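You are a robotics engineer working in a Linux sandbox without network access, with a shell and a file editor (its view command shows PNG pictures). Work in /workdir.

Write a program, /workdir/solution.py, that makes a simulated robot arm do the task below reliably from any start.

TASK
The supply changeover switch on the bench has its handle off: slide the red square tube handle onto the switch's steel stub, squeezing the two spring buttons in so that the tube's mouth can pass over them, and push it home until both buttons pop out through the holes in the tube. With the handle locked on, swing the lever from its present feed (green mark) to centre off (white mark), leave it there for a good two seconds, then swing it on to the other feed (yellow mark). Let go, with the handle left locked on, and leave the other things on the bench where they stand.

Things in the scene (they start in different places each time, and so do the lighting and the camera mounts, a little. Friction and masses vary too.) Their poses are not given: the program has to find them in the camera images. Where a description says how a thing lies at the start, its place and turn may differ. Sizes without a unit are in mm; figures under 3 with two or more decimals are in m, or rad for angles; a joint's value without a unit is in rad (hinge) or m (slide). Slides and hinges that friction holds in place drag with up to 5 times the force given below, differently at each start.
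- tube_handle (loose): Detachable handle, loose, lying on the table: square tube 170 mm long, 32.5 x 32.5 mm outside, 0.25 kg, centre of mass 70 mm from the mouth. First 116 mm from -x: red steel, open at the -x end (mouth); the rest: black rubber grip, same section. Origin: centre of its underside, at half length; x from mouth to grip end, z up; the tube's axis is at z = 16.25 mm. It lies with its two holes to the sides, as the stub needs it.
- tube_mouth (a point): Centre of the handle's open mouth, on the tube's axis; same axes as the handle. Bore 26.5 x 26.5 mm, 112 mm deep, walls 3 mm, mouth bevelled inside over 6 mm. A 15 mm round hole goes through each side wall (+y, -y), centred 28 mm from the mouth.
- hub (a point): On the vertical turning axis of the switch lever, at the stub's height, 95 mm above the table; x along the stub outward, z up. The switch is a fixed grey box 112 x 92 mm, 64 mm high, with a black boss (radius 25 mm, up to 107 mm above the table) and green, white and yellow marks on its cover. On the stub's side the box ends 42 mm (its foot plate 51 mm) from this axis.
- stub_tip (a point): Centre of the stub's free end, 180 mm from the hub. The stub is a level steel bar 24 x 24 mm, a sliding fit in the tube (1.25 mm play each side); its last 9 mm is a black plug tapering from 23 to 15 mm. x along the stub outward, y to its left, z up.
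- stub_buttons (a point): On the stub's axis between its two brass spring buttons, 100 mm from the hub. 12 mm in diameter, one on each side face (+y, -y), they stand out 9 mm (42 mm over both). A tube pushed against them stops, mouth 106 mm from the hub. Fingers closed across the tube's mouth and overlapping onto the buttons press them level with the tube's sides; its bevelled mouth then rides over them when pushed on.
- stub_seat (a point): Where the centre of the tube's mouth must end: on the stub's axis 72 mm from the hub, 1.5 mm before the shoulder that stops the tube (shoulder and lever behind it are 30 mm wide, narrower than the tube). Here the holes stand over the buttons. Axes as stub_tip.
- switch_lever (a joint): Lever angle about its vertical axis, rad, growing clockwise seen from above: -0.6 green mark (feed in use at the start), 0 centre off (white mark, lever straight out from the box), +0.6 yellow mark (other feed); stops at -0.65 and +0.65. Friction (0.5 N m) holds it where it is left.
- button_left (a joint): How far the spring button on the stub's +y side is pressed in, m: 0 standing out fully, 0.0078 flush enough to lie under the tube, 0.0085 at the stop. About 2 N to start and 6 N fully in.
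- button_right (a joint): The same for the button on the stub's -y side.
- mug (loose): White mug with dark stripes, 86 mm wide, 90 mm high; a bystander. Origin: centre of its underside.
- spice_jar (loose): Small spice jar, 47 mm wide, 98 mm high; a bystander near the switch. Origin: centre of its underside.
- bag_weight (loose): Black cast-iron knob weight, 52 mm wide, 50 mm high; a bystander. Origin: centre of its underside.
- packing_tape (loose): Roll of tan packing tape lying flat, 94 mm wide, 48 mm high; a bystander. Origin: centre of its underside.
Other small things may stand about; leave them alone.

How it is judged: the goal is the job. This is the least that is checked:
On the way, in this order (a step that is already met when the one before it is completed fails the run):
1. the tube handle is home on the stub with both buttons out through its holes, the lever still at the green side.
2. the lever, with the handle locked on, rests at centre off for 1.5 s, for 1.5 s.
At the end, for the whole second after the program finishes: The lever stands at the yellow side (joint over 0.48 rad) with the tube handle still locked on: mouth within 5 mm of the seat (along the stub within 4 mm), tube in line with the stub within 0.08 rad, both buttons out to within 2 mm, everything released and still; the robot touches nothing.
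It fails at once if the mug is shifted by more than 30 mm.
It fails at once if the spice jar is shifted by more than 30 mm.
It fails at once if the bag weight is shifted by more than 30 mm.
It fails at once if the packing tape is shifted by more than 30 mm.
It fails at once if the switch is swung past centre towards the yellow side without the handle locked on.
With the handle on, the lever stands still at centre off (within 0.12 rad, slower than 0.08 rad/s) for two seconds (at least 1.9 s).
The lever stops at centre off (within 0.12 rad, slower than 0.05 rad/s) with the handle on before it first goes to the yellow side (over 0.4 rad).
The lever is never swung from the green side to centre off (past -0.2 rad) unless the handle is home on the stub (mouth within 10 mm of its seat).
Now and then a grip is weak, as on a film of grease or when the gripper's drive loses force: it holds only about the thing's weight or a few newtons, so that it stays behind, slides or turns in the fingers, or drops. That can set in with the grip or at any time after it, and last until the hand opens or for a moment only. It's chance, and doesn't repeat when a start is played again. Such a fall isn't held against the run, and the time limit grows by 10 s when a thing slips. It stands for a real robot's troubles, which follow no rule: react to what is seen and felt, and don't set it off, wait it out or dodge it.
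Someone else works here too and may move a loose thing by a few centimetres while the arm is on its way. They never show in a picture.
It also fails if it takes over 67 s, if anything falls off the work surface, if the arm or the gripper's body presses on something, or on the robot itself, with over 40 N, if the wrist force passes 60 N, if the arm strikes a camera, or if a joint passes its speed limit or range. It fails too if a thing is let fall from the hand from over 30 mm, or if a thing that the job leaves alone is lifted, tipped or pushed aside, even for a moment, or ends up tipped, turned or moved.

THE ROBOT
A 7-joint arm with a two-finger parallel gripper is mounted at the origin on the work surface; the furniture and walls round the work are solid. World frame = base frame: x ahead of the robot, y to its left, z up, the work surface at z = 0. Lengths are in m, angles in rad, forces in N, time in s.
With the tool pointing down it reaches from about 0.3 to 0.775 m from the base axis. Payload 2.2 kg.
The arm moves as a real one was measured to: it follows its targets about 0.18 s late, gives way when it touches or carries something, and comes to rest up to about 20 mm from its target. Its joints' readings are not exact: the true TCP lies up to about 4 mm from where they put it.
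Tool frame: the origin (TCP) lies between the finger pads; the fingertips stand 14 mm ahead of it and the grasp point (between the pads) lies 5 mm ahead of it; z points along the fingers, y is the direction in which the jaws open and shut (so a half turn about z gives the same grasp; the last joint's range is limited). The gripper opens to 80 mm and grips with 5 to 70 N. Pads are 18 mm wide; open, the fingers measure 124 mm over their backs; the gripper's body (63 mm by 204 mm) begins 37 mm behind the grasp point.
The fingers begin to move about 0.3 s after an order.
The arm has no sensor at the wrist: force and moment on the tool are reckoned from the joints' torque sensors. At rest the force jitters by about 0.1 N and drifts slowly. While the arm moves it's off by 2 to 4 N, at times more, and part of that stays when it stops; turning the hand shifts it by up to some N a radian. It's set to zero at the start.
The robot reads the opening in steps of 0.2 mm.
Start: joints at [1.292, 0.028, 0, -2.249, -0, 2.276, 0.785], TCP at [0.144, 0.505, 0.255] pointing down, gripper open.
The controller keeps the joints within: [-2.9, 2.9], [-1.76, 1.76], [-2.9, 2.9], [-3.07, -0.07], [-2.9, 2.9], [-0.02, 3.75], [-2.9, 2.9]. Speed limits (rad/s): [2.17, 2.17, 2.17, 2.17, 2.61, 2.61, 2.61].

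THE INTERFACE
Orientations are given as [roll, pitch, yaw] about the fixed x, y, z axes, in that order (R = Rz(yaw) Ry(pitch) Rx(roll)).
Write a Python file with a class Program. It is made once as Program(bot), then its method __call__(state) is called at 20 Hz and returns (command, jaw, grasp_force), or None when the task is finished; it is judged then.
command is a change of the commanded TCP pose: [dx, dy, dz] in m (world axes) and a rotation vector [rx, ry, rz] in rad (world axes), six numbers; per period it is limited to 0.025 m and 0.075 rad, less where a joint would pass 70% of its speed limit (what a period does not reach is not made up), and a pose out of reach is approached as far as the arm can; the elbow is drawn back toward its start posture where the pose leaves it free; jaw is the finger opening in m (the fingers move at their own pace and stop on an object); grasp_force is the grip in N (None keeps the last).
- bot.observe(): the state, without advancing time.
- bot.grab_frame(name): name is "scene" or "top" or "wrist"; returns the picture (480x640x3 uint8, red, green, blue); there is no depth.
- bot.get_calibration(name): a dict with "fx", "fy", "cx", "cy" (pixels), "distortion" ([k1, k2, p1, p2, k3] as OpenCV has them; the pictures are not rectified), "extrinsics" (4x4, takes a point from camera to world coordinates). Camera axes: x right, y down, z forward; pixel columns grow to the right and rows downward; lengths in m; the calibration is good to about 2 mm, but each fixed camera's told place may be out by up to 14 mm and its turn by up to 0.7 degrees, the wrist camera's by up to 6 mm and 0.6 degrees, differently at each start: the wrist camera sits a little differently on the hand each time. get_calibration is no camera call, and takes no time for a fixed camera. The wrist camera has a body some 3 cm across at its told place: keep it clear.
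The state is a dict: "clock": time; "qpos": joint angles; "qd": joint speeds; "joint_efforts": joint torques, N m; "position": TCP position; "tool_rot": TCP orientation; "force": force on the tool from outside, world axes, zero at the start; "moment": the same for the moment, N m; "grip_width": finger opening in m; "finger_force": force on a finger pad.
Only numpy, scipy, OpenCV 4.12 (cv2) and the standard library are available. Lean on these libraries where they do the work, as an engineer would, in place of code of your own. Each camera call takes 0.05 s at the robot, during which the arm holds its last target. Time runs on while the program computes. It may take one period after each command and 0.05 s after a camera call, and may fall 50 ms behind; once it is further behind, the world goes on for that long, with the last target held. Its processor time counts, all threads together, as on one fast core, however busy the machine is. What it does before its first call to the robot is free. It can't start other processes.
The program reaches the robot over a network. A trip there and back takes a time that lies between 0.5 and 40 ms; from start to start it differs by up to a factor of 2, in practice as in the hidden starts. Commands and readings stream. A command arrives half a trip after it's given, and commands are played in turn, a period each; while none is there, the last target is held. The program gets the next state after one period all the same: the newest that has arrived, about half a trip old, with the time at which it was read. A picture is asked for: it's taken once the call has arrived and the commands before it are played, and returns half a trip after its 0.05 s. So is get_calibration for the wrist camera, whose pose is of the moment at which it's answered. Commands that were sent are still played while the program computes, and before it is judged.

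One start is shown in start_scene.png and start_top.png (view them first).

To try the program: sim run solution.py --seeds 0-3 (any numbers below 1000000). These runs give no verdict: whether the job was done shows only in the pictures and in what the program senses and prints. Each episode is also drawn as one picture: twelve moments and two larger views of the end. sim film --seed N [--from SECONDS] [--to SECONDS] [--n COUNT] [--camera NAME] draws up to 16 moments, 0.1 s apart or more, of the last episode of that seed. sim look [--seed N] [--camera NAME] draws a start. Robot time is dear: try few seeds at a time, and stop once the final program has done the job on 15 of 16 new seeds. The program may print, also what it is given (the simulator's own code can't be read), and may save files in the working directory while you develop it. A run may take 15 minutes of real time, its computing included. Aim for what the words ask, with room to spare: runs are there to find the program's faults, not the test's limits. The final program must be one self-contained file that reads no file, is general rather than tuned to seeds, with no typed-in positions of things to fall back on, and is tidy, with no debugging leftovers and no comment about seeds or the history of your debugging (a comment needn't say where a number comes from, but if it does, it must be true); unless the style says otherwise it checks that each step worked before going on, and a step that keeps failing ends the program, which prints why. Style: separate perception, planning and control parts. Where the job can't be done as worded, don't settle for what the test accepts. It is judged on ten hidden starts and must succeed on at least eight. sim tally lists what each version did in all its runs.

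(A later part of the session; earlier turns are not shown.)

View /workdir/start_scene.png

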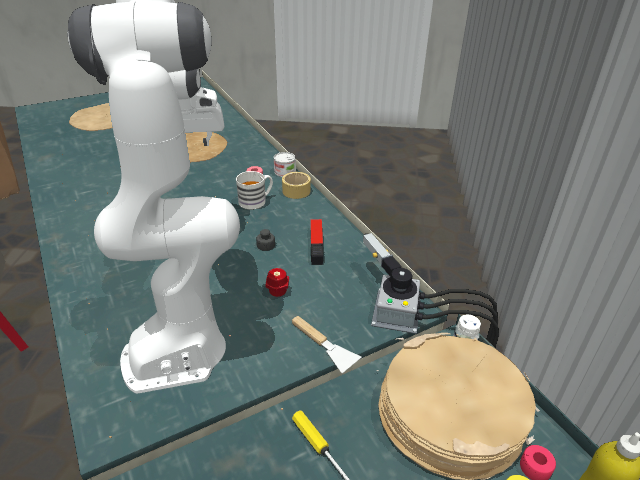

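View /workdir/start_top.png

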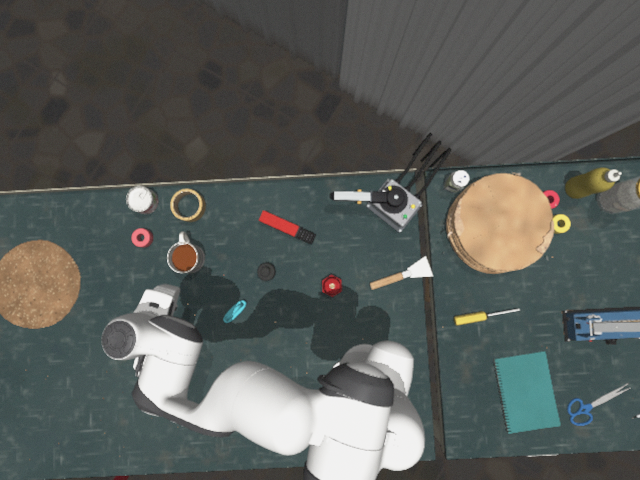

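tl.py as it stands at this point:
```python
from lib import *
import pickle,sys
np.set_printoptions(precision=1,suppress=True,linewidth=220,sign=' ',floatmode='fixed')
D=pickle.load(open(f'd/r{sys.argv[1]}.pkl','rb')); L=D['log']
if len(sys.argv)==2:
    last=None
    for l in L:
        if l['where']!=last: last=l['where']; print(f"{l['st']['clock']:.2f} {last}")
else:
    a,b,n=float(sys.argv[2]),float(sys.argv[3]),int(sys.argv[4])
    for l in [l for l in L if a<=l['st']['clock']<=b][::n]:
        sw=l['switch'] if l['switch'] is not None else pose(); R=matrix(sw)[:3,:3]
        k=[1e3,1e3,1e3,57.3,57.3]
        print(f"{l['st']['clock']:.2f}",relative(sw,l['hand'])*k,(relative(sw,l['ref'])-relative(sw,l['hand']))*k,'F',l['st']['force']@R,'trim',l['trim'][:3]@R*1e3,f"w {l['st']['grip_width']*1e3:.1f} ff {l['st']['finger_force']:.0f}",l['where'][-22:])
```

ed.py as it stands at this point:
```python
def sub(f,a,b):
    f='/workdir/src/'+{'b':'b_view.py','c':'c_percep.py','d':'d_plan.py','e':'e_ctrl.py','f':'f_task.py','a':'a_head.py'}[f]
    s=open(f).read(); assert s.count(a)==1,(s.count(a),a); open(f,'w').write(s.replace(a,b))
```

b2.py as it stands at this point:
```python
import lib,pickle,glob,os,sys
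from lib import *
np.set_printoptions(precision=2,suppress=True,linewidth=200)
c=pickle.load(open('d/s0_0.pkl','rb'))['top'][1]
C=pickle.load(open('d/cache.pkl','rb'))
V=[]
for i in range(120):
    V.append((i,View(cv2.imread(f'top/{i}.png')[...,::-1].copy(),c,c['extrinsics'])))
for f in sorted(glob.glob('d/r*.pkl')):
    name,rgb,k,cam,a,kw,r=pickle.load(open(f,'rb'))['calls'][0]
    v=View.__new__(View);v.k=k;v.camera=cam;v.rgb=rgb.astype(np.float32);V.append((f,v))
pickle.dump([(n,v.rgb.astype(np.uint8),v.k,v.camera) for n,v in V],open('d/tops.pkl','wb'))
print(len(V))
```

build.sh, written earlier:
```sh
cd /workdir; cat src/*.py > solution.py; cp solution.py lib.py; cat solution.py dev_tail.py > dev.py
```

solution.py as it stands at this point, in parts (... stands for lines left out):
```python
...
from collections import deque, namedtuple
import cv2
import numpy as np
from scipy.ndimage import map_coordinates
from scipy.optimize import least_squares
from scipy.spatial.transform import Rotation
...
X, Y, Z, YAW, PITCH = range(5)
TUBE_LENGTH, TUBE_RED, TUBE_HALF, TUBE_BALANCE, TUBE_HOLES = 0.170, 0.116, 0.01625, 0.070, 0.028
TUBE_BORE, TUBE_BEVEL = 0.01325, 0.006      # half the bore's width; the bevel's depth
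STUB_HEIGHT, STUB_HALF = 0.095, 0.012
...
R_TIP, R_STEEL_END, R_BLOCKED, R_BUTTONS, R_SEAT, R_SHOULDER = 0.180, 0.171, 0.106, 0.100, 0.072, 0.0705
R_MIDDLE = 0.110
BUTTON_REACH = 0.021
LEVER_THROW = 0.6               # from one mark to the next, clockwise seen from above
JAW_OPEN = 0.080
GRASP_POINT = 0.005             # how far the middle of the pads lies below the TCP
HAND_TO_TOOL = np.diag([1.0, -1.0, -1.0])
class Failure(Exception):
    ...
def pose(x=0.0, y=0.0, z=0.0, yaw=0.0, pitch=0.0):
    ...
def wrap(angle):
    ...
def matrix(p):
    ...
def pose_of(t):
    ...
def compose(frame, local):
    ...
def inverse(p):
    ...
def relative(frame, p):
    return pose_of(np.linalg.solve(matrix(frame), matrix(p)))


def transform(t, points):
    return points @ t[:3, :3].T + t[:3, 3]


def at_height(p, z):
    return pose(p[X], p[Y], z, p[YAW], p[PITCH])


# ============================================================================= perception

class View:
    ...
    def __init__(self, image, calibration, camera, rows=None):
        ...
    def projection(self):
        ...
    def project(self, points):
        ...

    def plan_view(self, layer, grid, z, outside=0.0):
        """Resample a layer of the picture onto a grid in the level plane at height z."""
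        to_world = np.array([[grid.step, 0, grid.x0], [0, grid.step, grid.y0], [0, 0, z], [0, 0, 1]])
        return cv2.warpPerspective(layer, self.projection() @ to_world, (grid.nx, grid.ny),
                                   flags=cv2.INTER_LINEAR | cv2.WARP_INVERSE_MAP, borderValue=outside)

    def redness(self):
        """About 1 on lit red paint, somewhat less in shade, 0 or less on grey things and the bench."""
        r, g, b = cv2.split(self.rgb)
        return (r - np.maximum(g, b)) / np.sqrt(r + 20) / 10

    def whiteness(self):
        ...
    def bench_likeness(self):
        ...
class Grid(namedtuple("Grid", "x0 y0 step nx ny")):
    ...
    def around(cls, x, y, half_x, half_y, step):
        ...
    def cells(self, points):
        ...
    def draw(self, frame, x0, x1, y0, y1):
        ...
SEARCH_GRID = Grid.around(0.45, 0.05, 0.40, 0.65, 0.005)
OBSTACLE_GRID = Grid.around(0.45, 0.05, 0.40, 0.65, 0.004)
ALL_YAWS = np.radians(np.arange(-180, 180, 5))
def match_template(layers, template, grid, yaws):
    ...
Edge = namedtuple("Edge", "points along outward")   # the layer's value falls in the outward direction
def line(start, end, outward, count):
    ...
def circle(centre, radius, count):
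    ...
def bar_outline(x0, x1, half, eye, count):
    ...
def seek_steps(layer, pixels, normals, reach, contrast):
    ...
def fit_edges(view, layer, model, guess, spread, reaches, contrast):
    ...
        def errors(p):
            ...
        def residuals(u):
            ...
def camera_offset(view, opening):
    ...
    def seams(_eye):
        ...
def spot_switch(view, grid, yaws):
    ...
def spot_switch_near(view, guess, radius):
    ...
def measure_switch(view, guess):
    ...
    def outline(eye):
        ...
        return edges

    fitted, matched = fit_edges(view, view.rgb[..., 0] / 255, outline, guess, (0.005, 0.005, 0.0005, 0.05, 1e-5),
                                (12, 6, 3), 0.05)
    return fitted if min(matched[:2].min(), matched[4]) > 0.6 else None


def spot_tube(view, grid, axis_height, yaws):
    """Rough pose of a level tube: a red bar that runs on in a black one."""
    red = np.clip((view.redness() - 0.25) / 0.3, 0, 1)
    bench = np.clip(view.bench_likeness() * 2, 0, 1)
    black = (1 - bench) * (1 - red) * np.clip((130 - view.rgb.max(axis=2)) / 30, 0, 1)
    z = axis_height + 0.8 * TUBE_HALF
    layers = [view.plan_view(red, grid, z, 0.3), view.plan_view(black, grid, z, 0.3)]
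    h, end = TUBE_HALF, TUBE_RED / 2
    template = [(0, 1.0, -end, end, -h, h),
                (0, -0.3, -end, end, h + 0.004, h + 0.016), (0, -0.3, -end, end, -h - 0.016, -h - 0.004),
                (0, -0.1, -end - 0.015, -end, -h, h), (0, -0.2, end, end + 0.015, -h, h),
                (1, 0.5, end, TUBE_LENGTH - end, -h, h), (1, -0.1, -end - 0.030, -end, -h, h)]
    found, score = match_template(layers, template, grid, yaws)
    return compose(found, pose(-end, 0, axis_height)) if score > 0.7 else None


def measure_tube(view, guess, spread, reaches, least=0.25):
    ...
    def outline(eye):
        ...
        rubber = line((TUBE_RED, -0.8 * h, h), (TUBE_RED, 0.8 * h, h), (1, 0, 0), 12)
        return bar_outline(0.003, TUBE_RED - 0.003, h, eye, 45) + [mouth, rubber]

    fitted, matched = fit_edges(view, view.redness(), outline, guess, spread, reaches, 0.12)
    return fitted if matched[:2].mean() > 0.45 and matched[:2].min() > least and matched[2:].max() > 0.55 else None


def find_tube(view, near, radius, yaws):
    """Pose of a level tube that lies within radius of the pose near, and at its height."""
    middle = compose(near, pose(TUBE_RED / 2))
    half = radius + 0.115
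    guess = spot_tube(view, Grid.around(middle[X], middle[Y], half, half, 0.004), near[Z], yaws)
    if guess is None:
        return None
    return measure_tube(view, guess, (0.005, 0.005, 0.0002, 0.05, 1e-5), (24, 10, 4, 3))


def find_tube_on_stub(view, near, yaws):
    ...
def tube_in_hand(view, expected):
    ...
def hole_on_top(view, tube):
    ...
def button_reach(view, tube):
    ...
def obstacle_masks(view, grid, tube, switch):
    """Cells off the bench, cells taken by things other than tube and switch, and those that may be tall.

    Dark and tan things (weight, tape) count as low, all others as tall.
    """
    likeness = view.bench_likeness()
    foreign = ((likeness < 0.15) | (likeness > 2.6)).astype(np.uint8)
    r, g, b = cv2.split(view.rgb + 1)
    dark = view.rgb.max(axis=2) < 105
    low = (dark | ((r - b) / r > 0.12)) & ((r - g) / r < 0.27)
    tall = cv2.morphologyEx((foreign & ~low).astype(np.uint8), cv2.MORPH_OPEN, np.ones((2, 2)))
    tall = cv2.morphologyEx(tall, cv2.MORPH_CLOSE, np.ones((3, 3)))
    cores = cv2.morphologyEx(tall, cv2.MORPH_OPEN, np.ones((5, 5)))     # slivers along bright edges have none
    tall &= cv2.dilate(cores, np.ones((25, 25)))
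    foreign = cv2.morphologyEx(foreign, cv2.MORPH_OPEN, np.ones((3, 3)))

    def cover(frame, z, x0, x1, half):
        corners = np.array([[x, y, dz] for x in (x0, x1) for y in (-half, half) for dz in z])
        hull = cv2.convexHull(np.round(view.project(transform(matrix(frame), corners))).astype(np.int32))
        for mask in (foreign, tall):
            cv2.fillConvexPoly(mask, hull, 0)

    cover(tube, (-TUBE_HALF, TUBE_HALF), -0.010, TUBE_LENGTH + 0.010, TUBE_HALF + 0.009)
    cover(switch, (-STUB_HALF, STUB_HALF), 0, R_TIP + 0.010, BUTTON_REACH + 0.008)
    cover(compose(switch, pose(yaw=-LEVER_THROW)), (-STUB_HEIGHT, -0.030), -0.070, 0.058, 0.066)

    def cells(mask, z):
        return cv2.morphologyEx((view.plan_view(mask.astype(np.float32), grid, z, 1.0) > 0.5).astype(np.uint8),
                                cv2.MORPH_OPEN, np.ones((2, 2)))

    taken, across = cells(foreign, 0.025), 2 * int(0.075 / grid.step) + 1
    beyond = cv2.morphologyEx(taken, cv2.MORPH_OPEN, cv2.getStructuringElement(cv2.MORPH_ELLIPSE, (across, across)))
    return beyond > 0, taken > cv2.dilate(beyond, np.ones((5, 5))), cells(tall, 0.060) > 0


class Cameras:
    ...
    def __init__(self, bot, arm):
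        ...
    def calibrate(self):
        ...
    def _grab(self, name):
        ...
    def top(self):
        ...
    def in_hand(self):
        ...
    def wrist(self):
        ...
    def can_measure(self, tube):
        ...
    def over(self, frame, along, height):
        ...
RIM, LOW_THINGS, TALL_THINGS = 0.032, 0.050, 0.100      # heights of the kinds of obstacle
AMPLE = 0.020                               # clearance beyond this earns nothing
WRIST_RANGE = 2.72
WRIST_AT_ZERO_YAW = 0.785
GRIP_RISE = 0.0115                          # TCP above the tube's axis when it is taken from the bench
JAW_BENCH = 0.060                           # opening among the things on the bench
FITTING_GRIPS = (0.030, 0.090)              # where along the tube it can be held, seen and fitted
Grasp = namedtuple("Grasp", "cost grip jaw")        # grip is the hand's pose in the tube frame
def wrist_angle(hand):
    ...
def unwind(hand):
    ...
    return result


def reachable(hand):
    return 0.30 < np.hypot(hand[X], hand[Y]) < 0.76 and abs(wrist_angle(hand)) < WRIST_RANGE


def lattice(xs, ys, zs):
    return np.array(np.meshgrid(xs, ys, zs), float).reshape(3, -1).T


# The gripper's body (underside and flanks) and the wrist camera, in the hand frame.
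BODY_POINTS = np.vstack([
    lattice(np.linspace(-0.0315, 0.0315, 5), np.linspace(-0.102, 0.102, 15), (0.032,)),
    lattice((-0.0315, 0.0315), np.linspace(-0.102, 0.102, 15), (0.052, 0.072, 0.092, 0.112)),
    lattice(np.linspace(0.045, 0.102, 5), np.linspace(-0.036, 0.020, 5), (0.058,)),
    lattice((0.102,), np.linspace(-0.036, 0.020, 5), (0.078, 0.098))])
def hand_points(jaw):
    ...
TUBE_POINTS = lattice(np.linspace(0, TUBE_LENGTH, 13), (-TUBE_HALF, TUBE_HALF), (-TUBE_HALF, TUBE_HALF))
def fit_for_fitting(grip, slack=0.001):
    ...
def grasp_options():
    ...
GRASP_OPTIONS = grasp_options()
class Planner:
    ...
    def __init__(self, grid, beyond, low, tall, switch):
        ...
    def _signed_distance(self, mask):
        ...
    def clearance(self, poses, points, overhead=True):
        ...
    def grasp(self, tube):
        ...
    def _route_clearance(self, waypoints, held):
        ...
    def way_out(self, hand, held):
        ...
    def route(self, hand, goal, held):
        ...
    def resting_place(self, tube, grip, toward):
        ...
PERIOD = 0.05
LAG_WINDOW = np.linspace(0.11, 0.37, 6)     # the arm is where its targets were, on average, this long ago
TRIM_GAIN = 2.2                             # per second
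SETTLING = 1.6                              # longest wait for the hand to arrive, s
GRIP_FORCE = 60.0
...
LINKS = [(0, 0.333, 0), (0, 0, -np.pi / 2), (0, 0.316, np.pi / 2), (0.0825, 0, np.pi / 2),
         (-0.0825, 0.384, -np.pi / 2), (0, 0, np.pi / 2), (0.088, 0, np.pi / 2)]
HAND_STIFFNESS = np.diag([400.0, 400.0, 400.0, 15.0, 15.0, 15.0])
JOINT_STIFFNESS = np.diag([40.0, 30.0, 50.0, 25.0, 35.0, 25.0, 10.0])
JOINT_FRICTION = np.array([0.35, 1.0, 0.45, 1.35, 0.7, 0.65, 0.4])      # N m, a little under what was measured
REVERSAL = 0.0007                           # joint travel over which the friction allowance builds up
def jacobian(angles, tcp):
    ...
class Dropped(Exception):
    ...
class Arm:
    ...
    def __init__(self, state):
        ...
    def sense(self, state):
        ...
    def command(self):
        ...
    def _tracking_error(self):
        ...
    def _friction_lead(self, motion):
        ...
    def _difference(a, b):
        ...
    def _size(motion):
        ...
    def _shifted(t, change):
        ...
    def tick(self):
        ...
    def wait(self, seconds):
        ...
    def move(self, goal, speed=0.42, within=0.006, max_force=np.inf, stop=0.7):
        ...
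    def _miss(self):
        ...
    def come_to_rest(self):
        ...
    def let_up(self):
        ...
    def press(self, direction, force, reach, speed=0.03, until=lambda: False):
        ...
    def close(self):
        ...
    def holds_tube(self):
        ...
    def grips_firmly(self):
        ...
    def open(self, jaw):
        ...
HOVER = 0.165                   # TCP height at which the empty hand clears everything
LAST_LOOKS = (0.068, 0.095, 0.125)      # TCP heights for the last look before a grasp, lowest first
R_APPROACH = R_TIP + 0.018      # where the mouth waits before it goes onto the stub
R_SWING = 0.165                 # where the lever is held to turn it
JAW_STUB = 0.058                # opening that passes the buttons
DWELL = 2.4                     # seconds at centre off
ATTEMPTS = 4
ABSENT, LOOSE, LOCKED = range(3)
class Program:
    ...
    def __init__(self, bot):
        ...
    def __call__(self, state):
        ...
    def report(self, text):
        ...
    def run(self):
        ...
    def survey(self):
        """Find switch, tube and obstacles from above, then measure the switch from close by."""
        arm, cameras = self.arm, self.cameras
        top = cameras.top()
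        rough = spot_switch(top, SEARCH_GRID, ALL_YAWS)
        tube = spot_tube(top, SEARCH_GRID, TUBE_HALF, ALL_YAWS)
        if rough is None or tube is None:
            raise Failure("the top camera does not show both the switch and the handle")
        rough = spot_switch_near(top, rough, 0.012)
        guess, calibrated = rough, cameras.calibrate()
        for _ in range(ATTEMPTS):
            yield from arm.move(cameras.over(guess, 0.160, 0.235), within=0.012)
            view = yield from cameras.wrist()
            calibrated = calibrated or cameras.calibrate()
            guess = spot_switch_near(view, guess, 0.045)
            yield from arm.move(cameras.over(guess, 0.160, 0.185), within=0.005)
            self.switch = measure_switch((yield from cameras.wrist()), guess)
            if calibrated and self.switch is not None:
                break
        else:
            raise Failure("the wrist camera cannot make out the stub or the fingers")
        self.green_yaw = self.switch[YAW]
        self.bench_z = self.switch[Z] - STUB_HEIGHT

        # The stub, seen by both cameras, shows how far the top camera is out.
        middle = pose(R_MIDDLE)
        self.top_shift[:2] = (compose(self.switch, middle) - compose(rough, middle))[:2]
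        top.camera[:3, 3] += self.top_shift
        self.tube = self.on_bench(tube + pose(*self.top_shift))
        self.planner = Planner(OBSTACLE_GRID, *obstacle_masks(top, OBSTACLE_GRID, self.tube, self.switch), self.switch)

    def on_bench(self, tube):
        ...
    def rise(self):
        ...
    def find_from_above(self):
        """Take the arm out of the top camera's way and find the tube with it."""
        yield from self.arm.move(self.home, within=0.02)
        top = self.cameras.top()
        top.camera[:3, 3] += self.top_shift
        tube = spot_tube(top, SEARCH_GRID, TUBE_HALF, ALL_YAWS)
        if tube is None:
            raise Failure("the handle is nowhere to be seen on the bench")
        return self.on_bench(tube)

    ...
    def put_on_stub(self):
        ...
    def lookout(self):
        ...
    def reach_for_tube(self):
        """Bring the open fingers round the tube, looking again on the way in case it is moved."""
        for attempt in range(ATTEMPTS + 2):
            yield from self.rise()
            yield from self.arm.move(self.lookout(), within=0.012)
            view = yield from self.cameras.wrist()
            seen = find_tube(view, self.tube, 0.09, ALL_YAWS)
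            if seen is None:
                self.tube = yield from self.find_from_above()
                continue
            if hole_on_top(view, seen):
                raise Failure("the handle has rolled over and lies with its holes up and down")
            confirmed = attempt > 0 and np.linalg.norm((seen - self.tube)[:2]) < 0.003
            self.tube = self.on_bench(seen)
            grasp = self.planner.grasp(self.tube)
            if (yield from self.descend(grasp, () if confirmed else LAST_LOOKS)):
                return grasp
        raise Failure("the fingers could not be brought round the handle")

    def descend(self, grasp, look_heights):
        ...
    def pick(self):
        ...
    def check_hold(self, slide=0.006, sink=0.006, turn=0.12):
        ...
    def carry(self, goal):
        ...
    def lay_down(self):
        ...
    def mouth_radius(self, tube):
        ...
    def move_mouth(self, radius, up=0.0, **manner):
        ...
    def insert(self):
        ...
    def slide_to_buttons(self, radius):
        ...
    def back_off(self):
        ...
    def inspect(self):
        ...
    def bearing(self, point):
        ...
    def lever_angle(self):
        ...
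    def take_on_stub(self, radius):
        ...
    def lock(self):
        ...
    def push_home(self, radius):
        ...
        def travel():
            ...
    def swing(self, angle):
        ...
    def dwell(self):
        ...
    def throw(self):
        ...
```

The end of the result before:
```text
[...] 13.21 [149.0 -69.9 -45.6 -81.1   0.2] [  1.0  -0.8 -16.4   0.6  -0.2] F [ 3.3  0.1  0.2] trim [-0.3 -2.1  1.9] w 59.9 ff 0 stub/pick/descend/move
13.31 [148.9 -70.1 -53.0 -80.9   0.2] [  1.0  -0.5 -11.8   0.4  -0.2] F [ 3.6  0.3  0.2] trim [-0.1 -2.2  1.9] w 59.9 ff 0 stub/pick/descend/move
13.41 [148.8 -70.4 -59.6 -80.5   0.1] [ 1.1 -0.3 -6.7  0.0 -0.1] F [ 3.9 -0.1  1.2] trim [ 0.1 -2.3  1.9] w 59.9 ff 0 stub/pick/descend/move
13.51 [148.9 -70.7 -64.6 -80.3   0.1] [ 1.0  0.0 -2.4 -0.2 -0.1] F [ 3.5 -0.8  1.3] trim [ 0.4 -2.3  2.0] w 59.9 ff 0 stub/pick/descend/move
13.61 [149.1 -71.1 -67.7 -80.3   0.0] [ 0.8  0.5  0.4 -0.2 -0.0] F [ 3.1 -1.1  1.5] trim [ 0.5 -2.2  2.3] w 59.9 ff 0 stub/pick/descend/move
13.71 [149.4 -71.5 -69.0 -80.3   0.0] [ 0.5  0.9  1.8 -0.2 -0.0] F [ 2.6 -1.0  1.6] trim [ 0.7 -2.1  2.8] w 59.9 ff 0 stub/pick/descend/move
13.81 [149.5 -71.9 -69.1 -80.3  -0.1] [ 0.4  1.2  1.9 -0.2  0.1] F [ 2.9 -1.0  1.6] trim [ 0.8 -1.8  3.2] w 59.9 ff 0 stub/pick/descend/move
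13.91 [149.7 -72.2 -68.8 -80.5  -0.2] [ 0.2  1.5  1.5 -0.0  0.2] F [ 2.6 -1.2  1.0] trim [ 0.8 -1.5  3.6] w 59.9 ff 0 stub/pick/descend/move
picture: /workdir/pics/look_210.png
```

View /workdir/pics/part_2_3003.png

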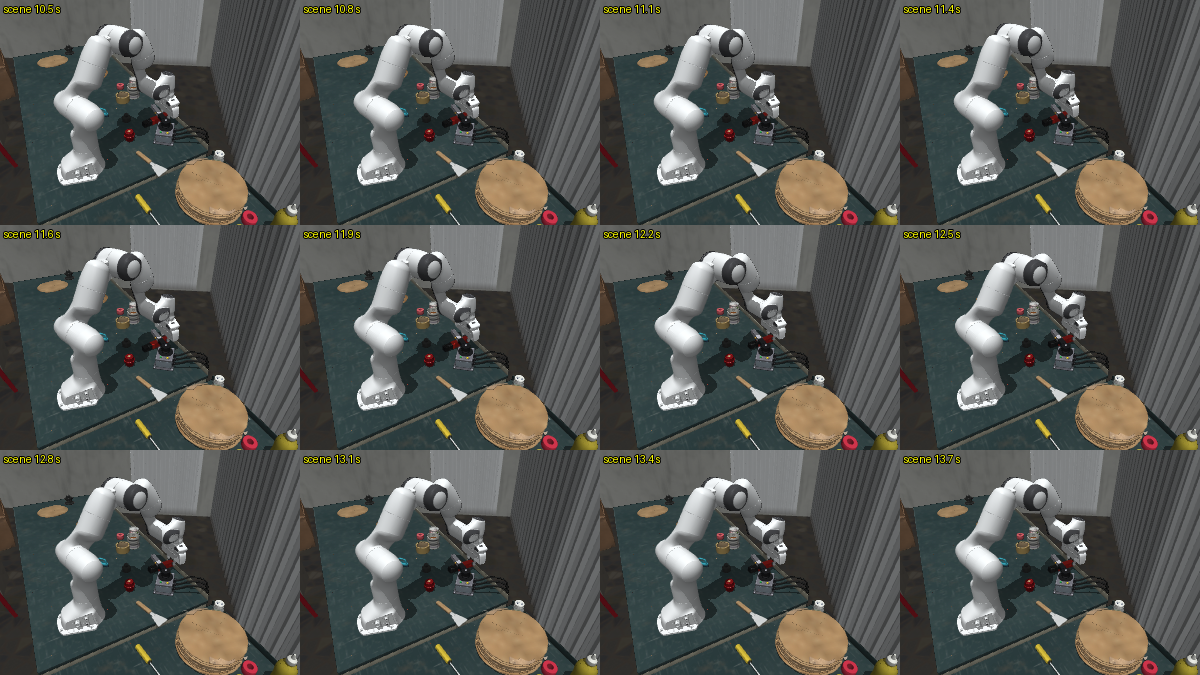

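```bash
cd /workdir && python3 tl.py 44238 15.4 18 2; cat > b8.py <<'E'
from lib import *
import pickle
np.set_printoptions(precision=3,suppress=True,linewidth=200)
D=pickle.load(open('d/r44238.pkl','rb'));L=D['log']
l=[l for l in L if 'carry' in l['where']][0]
sw,held,hand=l['switch'],l['held'],l['ref'];tube=compose(hand,held)
print('sw',sw,'hand',hand,'held',held,'tube rel',relative(sw,tube),relative(sw,compose(tube,pose(.17))))
name,rgb,k,cam,a,kw,r=D['calls'][0]
v=View.__new__(View);v.k=k;v.camera=cam.copy();v.rgb=rgb.astype(np.float32);v.camera[:3,3]+=[-.003,-.003,0]
t0=[l['tube'] for l in L if l['tube'] is not None][0]
M=obstacle_masks(v,OBSTACLE_GRID,t0,sw);P=Planner(OBSTACLE_GRID,*M,sw)
print('out',P.way_out(hand,held)-hand, P._route_clearance([hand,hand],held))
for length in (0,.02,.04,.07,.1,.14):
    print(length,np.array([P._route_clearance([hand,(o:=hand+pose(length*np.cos(h),length*np.sin(h))),at_height(o,.16)],held) for h in np.radians(np.arange(0,360,30))])*1e3)
im=np.dstack([m*255 for m in M]).astype(np.uint8)
im[...,0]|=(OBSTACLE_GRID.draw(sw,-.05,.18,-.012,.012)*255).astype(np.uint8);im[...,1]|=(OBSTACLE_GRID.draw(sw,-.05,.18,-.012,.012)*255).astype(np.uint8)
im[OBSTACLE_GRID.draw(tube,0,.17,-.016,.016)>.5]=(255,0,255)
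a=cv2.resize(im[130:300,40:],None,fx=4,fy=4,interpolation=0);b=cv2.resize(rgb[140:310,220:400,::-1],None,fx=4,fy=4)
cv2.imwrite('m.png',np.hstack([a,b]))
E
python3 b8.py
```

View /workdir/m.png

```text
15.41 [150.1 -70.6 -63.2 -80.5  -0.1] [-0.2 -0.1 11.6  0.0  0.1] F [ 3.6 -1.4 -4.6] trim [-0.1 -1.2  3.1] w 32.2 ff 60 put_on_stub/pick/move
15.51 [150.0 -70.7 -60.3 -80.6   0.0] [-0.1  0.0  9.0  0.1 -0.0] F [ 3.2 -1.3 -4.7] trim [-0.2 -1.2  3.4] w 32.2 ff 60 put_on_stub/pick/move
15.61 [150.1 -70.8 -57.1 -80.6   0.0] [-0.1 -1.1  5.9  0.1 -0.0] F [ 3.4 -1.2 -4.6] trim [-0.2 -1.1  3.9] w 32.2 ff 60 ub/lay_down/carry/move
15.82 [150.0 -70.5 -53.7 -80.6   0.0] [  0.3 -10.5   2.5   0.1  -0.0] F [ 3.3 -1.9 -4.8] trim [-0.2 -1.2  4.4] w 32.2 ff 60 ub/lay_down/carry/move
15.92 [149.9 -70.2 -53.8 -80.5   0.2] [  1.1 -28.5   2.6   0.0  -0.2] F [ 2.6 -1.4 -4.9] trim [-0.2 -1.4  5.0] w 32.2 ff 60 ub/lay_down/carry/move
16.02 [150.6 -73.0 -53.5 -80.5   0.5] [  1.3 -49.4   2.3  -0.0  -0.5] F [ 2.3  0.0 -5.1] trim [-0.3 -1.5  5.5] w 32.2 ff 60 ub/lay_down/carry/move
16.12 [151.8 -82.4 -52.1 -80.7   0.6] [  1.0 -62.8   0.8   0.1  -0.6] F [ 2.4  1.0 -4.9] trim [-0.6 -1.5  5.8] w 32.2 ff 60 ub/lay_down/carry/move
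16.22 [152.7 -99.5 -49.8 -80.9   0.5] [  0.8 -60.5  -1.4   0.4  -0.5] F [ 2.4  1.9 -3.0] trim [-1.0 -1.6  5.6] w 32.2 ff 60 ub/lay_down/carry/move
16.32 [ 151.8 -111.5  -49.8  -81.2    2.3] [  1.9 -56.1  -1.4   0.7  -2.3] F [  2.2  22.5   9.5] trim [-1.1 -1.6  5.2] w 32.2 ff 64 ub/lay_down/carry/move
16.42 [ 151.6 -112.4  -49.8  -81.3    4.7] [  2.2 -57.9  -1.4   0.8  -4.7] F [  0.9  27.3  10.3] trim [-1.1 -1.7  4.9] w 32.2 ff 67 ub/lay_down/carry/move
16.52 [ 151.5 -112.9  -49.7  -81.4    5.8] [  2.3 -57.7  -1.5   0.9  -5.8] F [-0.3 33.6 14.8] trim [-1.1 -2.0  4.5] w 32.2 ff 70 ub/lay_down/carry/move
sw [0.432 0.047 0.093 1.531 0.   ] hand [0.51  0.194 0.042 0.127 0.   ] held [ 0.01   0.    -0.011 -3.142 -0.   ] tube rel [ 0.152 -0.082 -0.063  1.737  0.   ] [ 0.124  0.086 -0.063  1.737  0.   ]
out [0.1 0.  0.  0.  0. ] -0.001993871061131358
0 [-10.858 -10.858 -10.858 -10.858 -10.858 -10.858 -10.858 -10.858 -10.858 -10.858 -10.858 -10.858]
0.02 [-12.382 -11.198 -13.785 -13.773 -11.253 -10.506 -10.219 -10.    -13.724 -12.266 -13.351 -12.938]
0.04 [-10.    -13.365 -13.785 -12.081 -11.253 -11.054 -13.126 -12.34  -11.331 -11.068 -13.351 -12.393]
0.07 [-10.    -12.384 -11.001 -10.453 -10.088 -13.554 -21.413 -18.449 -12.518 -18.096 -15.681 -10.848]
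0.1 [ -7.542 -12.93  -12.36  -10.146 -13.835 -13.672 -21.894 -21.504 -23.815 -37.204 -31.521 -35.042]
0.14 [-21.833 -35.042 -35.042 -10.453 -19.575 -17.212 -21.619 -24.79  -50.479 -49.307 -49.154 -35.042]
```

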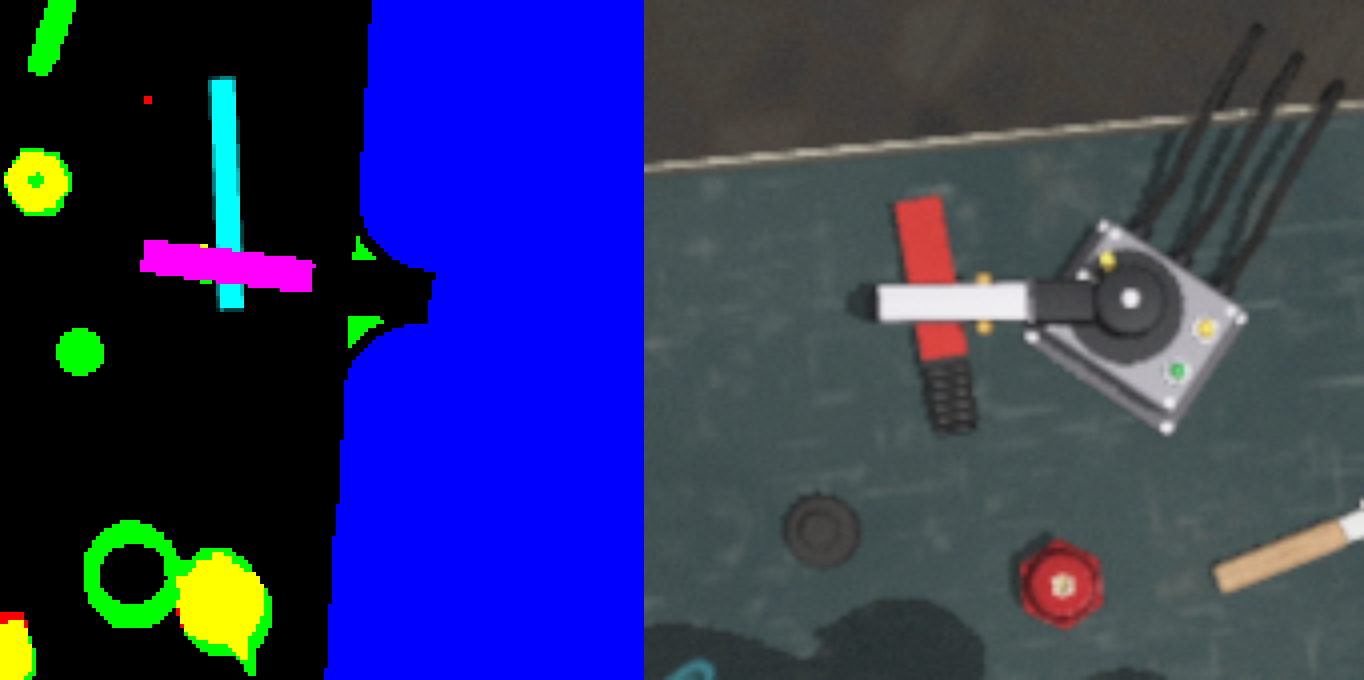

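```bash
cd /workdir && cat > b9.py <<'E'
from lib import *
import pickle,glob
np.set_printoptions(precision=3,suppress=True,linewidth=200)
D=pickle.load(open('d/r44238.pkl','rb'))
for c in D['calls']: print(c[0],c[-1])
for f in glob.glob('d/r*.pkl'):
    L=pickle.load(open(f,'rb'))['log'];F=[np.array(l['st']['force']) for l in L if 'carry' in l['where']]
    if F: print(f,np.linalg.norm(np.array(F)[:,None]-np.array(F)[None],axis=2).max())
E
python3 b9.py; time sim look --seed 5000 --camera top; sim look --help | head
```

```text
spot_switch [ 0.44   0.05   0.095  1.571 -0.   ]
spot_tube [ 0.458  0.185  0.016  0.175 -0.   ]
spot_switch [ 0.44   0.05   0.095  1.571 -0.   ]
camera_offset [ 0.003  0.    -0.001]
spot_switch [ 0.437  0.045  0.095  1.571 -0.   ]
measure_switch [0.432 0.047 0.093 1.531 0.   ]
find_tube [ 0.519  0.193  0.015 -3.028 -0.   ]
hole_on_top False
measure_tube [ 0.519  0.195  0.015 -3.022 -0.   ]
measure_tube [ 0.519  0.195  0.015 -3.015 -0.   ]
d/r11788.pkl 11.842801522106534
d/r33602.pkl 8.238807429780103
d/r82590.pkl 2.937148975390102
d/r44238.pkl 40.933116954362944
d/r72352.pkl 10.880975563802476
d/r33578.pkl 8.215034917488168
d/r72288.pkl 11.757403841938427
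picture: /workdir/pics/look_211.png
usage: sim look [-h] [--seed SEED] [--camera CAMERA]

options:
  -h, --help       show this help message and exit
  --seed SEED
  --camera CAMERA

real	0m2.290s
user	0m0.025s
sys	0m0.004s
```

```bash
cd /workdir && for w in 0 1 2 3; do (for i in $(seq $((120+w)) 4 319); do p=$(sim look --seed $((5000+i)) --camera top | sed 's/picture: //'); cp $p top/$i.png; done) & done; wait; ls top | wc -l; md5sum top/*.png | cut -c1-32 | sort -u | wc -l
```

```bash
cd /workdir && python3 - <<'E'
from ed import sub
# the stub is painted out before the tube is searched for
sub('c','''def spot_tube(view, grid, axis_height, yaws):
    """Rough pose of a level tube: a red bar that runs on in a black one."""
    red = np.clip((view.redness() - 0.25) / 0.3, 0, 1)
    bench = np.clip(view.bench_likeness() * 2, 0, 1)
    black = (1 - bench) * (1 - red) * np.clip((130 - view.rgb.max(axis=2)) / 30, 0, 1)
    z = axis_height + 0.8 * TUBE_HALF
''','''def spot_tube(view, grid, axis_height, yaws, under=None):
    """Rough pose of a level tube: a red bar that runs on in a black one.

    under is the pose of the switch, if the tube may lie under its stub.
    """
    red = np.clip((view.redness() - 0.25) / 0.3, 0, 1)
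    bench = np.clip(view.bench_likeness() * 2, 0, 1)
    black = (1 - bench) * (1 - red) * np.clip((130 - view.rgb.max(axis=2)) / 30, 0, 1)
    if under is not None:       # what the stub hides speaks neither for nor against
        hidden = view.silhouette(under, R_SHOULDER, R_TIP, STUB_HALF + 0.002, -STUB_HALF, STUB_HALF)
        red[hidden], black[hidden] = 0.5, 0.5
    z = axis_height + 0.8 * TUBE_HALF
''')
sub('c','''(1, 0.5, end, TUBE_LENGTH - end, -h, h), (1, -0.1, -end - 0.030, -end, -h, h)]''','''(1, 0.5, end, tail, -h, h), (1, -0.1, -end - 0.030, -end, -h, h),
                (1, -0.15, end, tail, h + 0.006, h + 0.018), (1, -0.15, end, tail, -h - 0.018, -h - 0.006)]''')
sub('c','h, end = TUBE_HALF, TUBE_RED / 2\n','h, end, tail = TUBE_HALF, TUBE_RED / 2, TUBE_LENGTH - TUBE_RED / 2\n')
import glob
for f in glob.glob('src/*.py'):
    if 'def redness' in open(f).read(): k=f[4]
sub(k,'''    def redness(self):''','''    def silhouette(self, frame, x0, x1, half_width, z0, z1):
        """The pixels covered by a block given in a frame."""
        corners = transform(matrix(frame), lattice((x0, x1), (-half_width, half_width), (z0, z1)))
        hull = cv2.convexHull(np.round(self.project(corners)).astype(np.int32))
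        return cv2.fillConvexPoly(np.zeros(self.rgb.shape[:2], np.uint8), hull, 1) > 0

    def redness(self):''')
sub('d','''def lattice(xs, ys, zs):
    return np.array(np.meshgrid(xs, ys, zs), float).reshape(3, -1).T


''','')
sub('a','''def at_height(''','''def lattice(xs, ys, zs):
    return np.array(np.meshgrid(xs, ys, zs), float).reshape(3, -1).T


def at_height(''')
s=open('src/c_percep.py').read()
a=s.index('    def cover(frame'); b=s.index('    def cells(mask')
s=s[:a]+'''    known = (view.silhouette(tube, -0.010, TUBE_LENGTH + 0.010, TUBE_HALF + 0.009, -TUBE_HALF, TUBE_HALF)
             | view.silhouette(switch, 0, R_TIP + 0.010, BUTTON_REACH + 0.008, -STUB_HALF, STUB_HALF)
             | view.silhouette(compose(switch, pose(yaw=-LEVER_THROW)), -0.070, 0.058, 0.066, -STUB_HEIGHT, -0.030))
    foreign[known], tall[known] = 0, 0

'''+s[b:]
s=s.replace('''np.ones((3, 3)))

    known =''','''np.ones((3, 3)))
    known =''')
open('src/c_percep.py','w').write(s)
sub('c','''def find_tube(view, near, radius, yaws):
    """Pose of a level tube that lies within radius of the pose near, and at its height."""''','''def find_tube(view, near, radius, switch):
    """Pose of the tube on the bench, within radius of the pose near."""''')
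sub('c','half, half, 0.004), near[Z], yaws)\n    if guess is None:\n        return None\n    return measure_tube','half, half, 0.004), near[Z], ALL_YAWS, switch)\n    if guess is None:\n        return None\n    return measure_tube')
sub('f','find_tube(view, self.tube, 0.09, ALL_YAWS)','find_tube(view, self.tube, 0.09, self.switch)')
sub('f','''        tube = spot_tube(top, SEARCH_GRID, TUBE_HALF, ALL_YAWS)
        if rough is None or tube is None:
            raise Failure("the top camera does not show both the switch and the handle")
        rough = spot_switch_near(top, rough, 0.012)
''','''        if rough is None:
            raise Failure("the top camera does not show the switch")
        rough = spot_switch_near(top, rough, 0.012)
        tube = spot_tube(top, SEARCH_GRID, TUBE_HALF, ALL_YAWS, rough)
        if tube is None:
            raise Failure("the top camera does not show the handle")
''')
sub('f','''spot_tube(top, SEARCH_GRID, TUBE_HALF, ALL_YAWS)
        if tube is None:
            raise Failure("the handle is nowhere''','''spot_tube(top, SEARCH_GRID, TUBE_HALF, ALL_YAWS, self.switch)
        if tube is None:
            raise Failure("the handle is nowhere''')
E
sh build.sh; awk 'length>120' solution.py; python3 -m pyflakes solution.py; sed -i 's/range(120)/range(320)/' b2.py; python3 b2.py
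cat > c1.py <<'E'
import lib,pickle,sys
from lib import *
from multiprocessing import Pool
np.set_printoptions(precision=2,suppress=True,linewidth=200)
exec(open('b3.py').read().split("def go(t)")[0])
def go(t):
    n,rgb,k,cam=t;R.clear()
    v=View.__new__(View);v.k=k;v.camera=cam;v.rgb=rgb.astype(np.float32)
    sw=spot_switch_near(v,spot_switch(v,SEARCH_GRID,ALL_YAWS),.012);tb=spot_tube(v,SEARCH_GRID,TUBE_HALF,ALL_YAWS,sw)
    return n,R[0],R[2],sw,tb
with Pool(4) as p: O=p.map(go,T)
pickle.dump({o[0]:o[3:] for o in O},open('d/cache2.pkl','wb'))
for j,nm in ((1,'switch'),(2,'tube')):
    print(nm,'best pct',np.percentile([o[j][0,0] for o in O],[0,5,50,100]),'second',np.percentile([o[j][1,0] for o in O],[0,50,95,100]))
    for o in sorted(O,key=lambda o:o[j][0,0]-o[j][1,0])[:5]: print(o[0],o[j][0],o[j][1])
tiles=[];TT={t[0]:t for t in T}
for o in sorted(O,key=lambda o:o[2][0,0])[:24]:
    n,rgb,k,cam=TT[o[0]];v=View.__new__(View);v.k=k;v.camera=cam
    im=cv2.resize(rgb[...,::-1],None,fx=2,fy=2)
    if o[4] is not None:
        for a,b,c in ((0,.116,(0,255,0)),(.116,.17,(255,255,0))):
            px=v.project(transform(matrix(o[4]),np.array([[a,-.016,.013],[b,-.016,.013],[b,.016,.013],[a,.016,.013]])))*2+.5
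            cv2.polylines(im,[px.astype(np.int32)],True,c)
    im=im[330:630,380:720].copy();cv2.putText(im,f'{o[0]} {o[2][0,0]:.2f}',(3,15),0,.5,(0,255,255));tiles.append(im)
cv2.imwrite('m.png',np.vstack([np.hstack(tiles[i:i+6]) for i in range(0,24,6)]))
E
python3 c1.py
```

View /workdir/m.png

```text
320
320
```

```text
329
switch best pct [1.26 1.46 1.63 1.87] second [0.65 0.81 0.93 1.05]
236 [1.32 0.49 0.2  1.57] [ 0.84  0.47  0.03 -1.57]
174 [1.26 0.48 0.05 1.4 ] [0.75 0.41 0.01 2.27]
253 [1.35 0.42 0.21 1.48] [ 0.84  0.47  0.52 -3.14]
241 [1.42 0.47 0.15 1.4 ] [0.89 0.46 0.4  1.75]
209 [1.54 0.46 0.08 1.57] [ 1.01  0.17 -0.29 -3.14]
tube best pct [0.86 1.15 1.25 1.37] second [0.47 0.72 0.79 0.83]
211 [0.86 0.49 0.19 1.31] [ 0.52  0.41  0.67 -0.35]
144 [ 1.07  0.51  0.3  -1.75] [ 0.73  0.47  0.21 -1.57]
92 [ 1.05  0.52  0.21 -1.66] [ 0.68  0.49  0.11 -1.66]
264 [ 1.22  0.4   0.36 -1.92] [ 0.81  0.43  0.12 -1.57]
3 [1.2  0.45 0.21 2.62] [ 0.79  0.48  0.05 -1.57]
```

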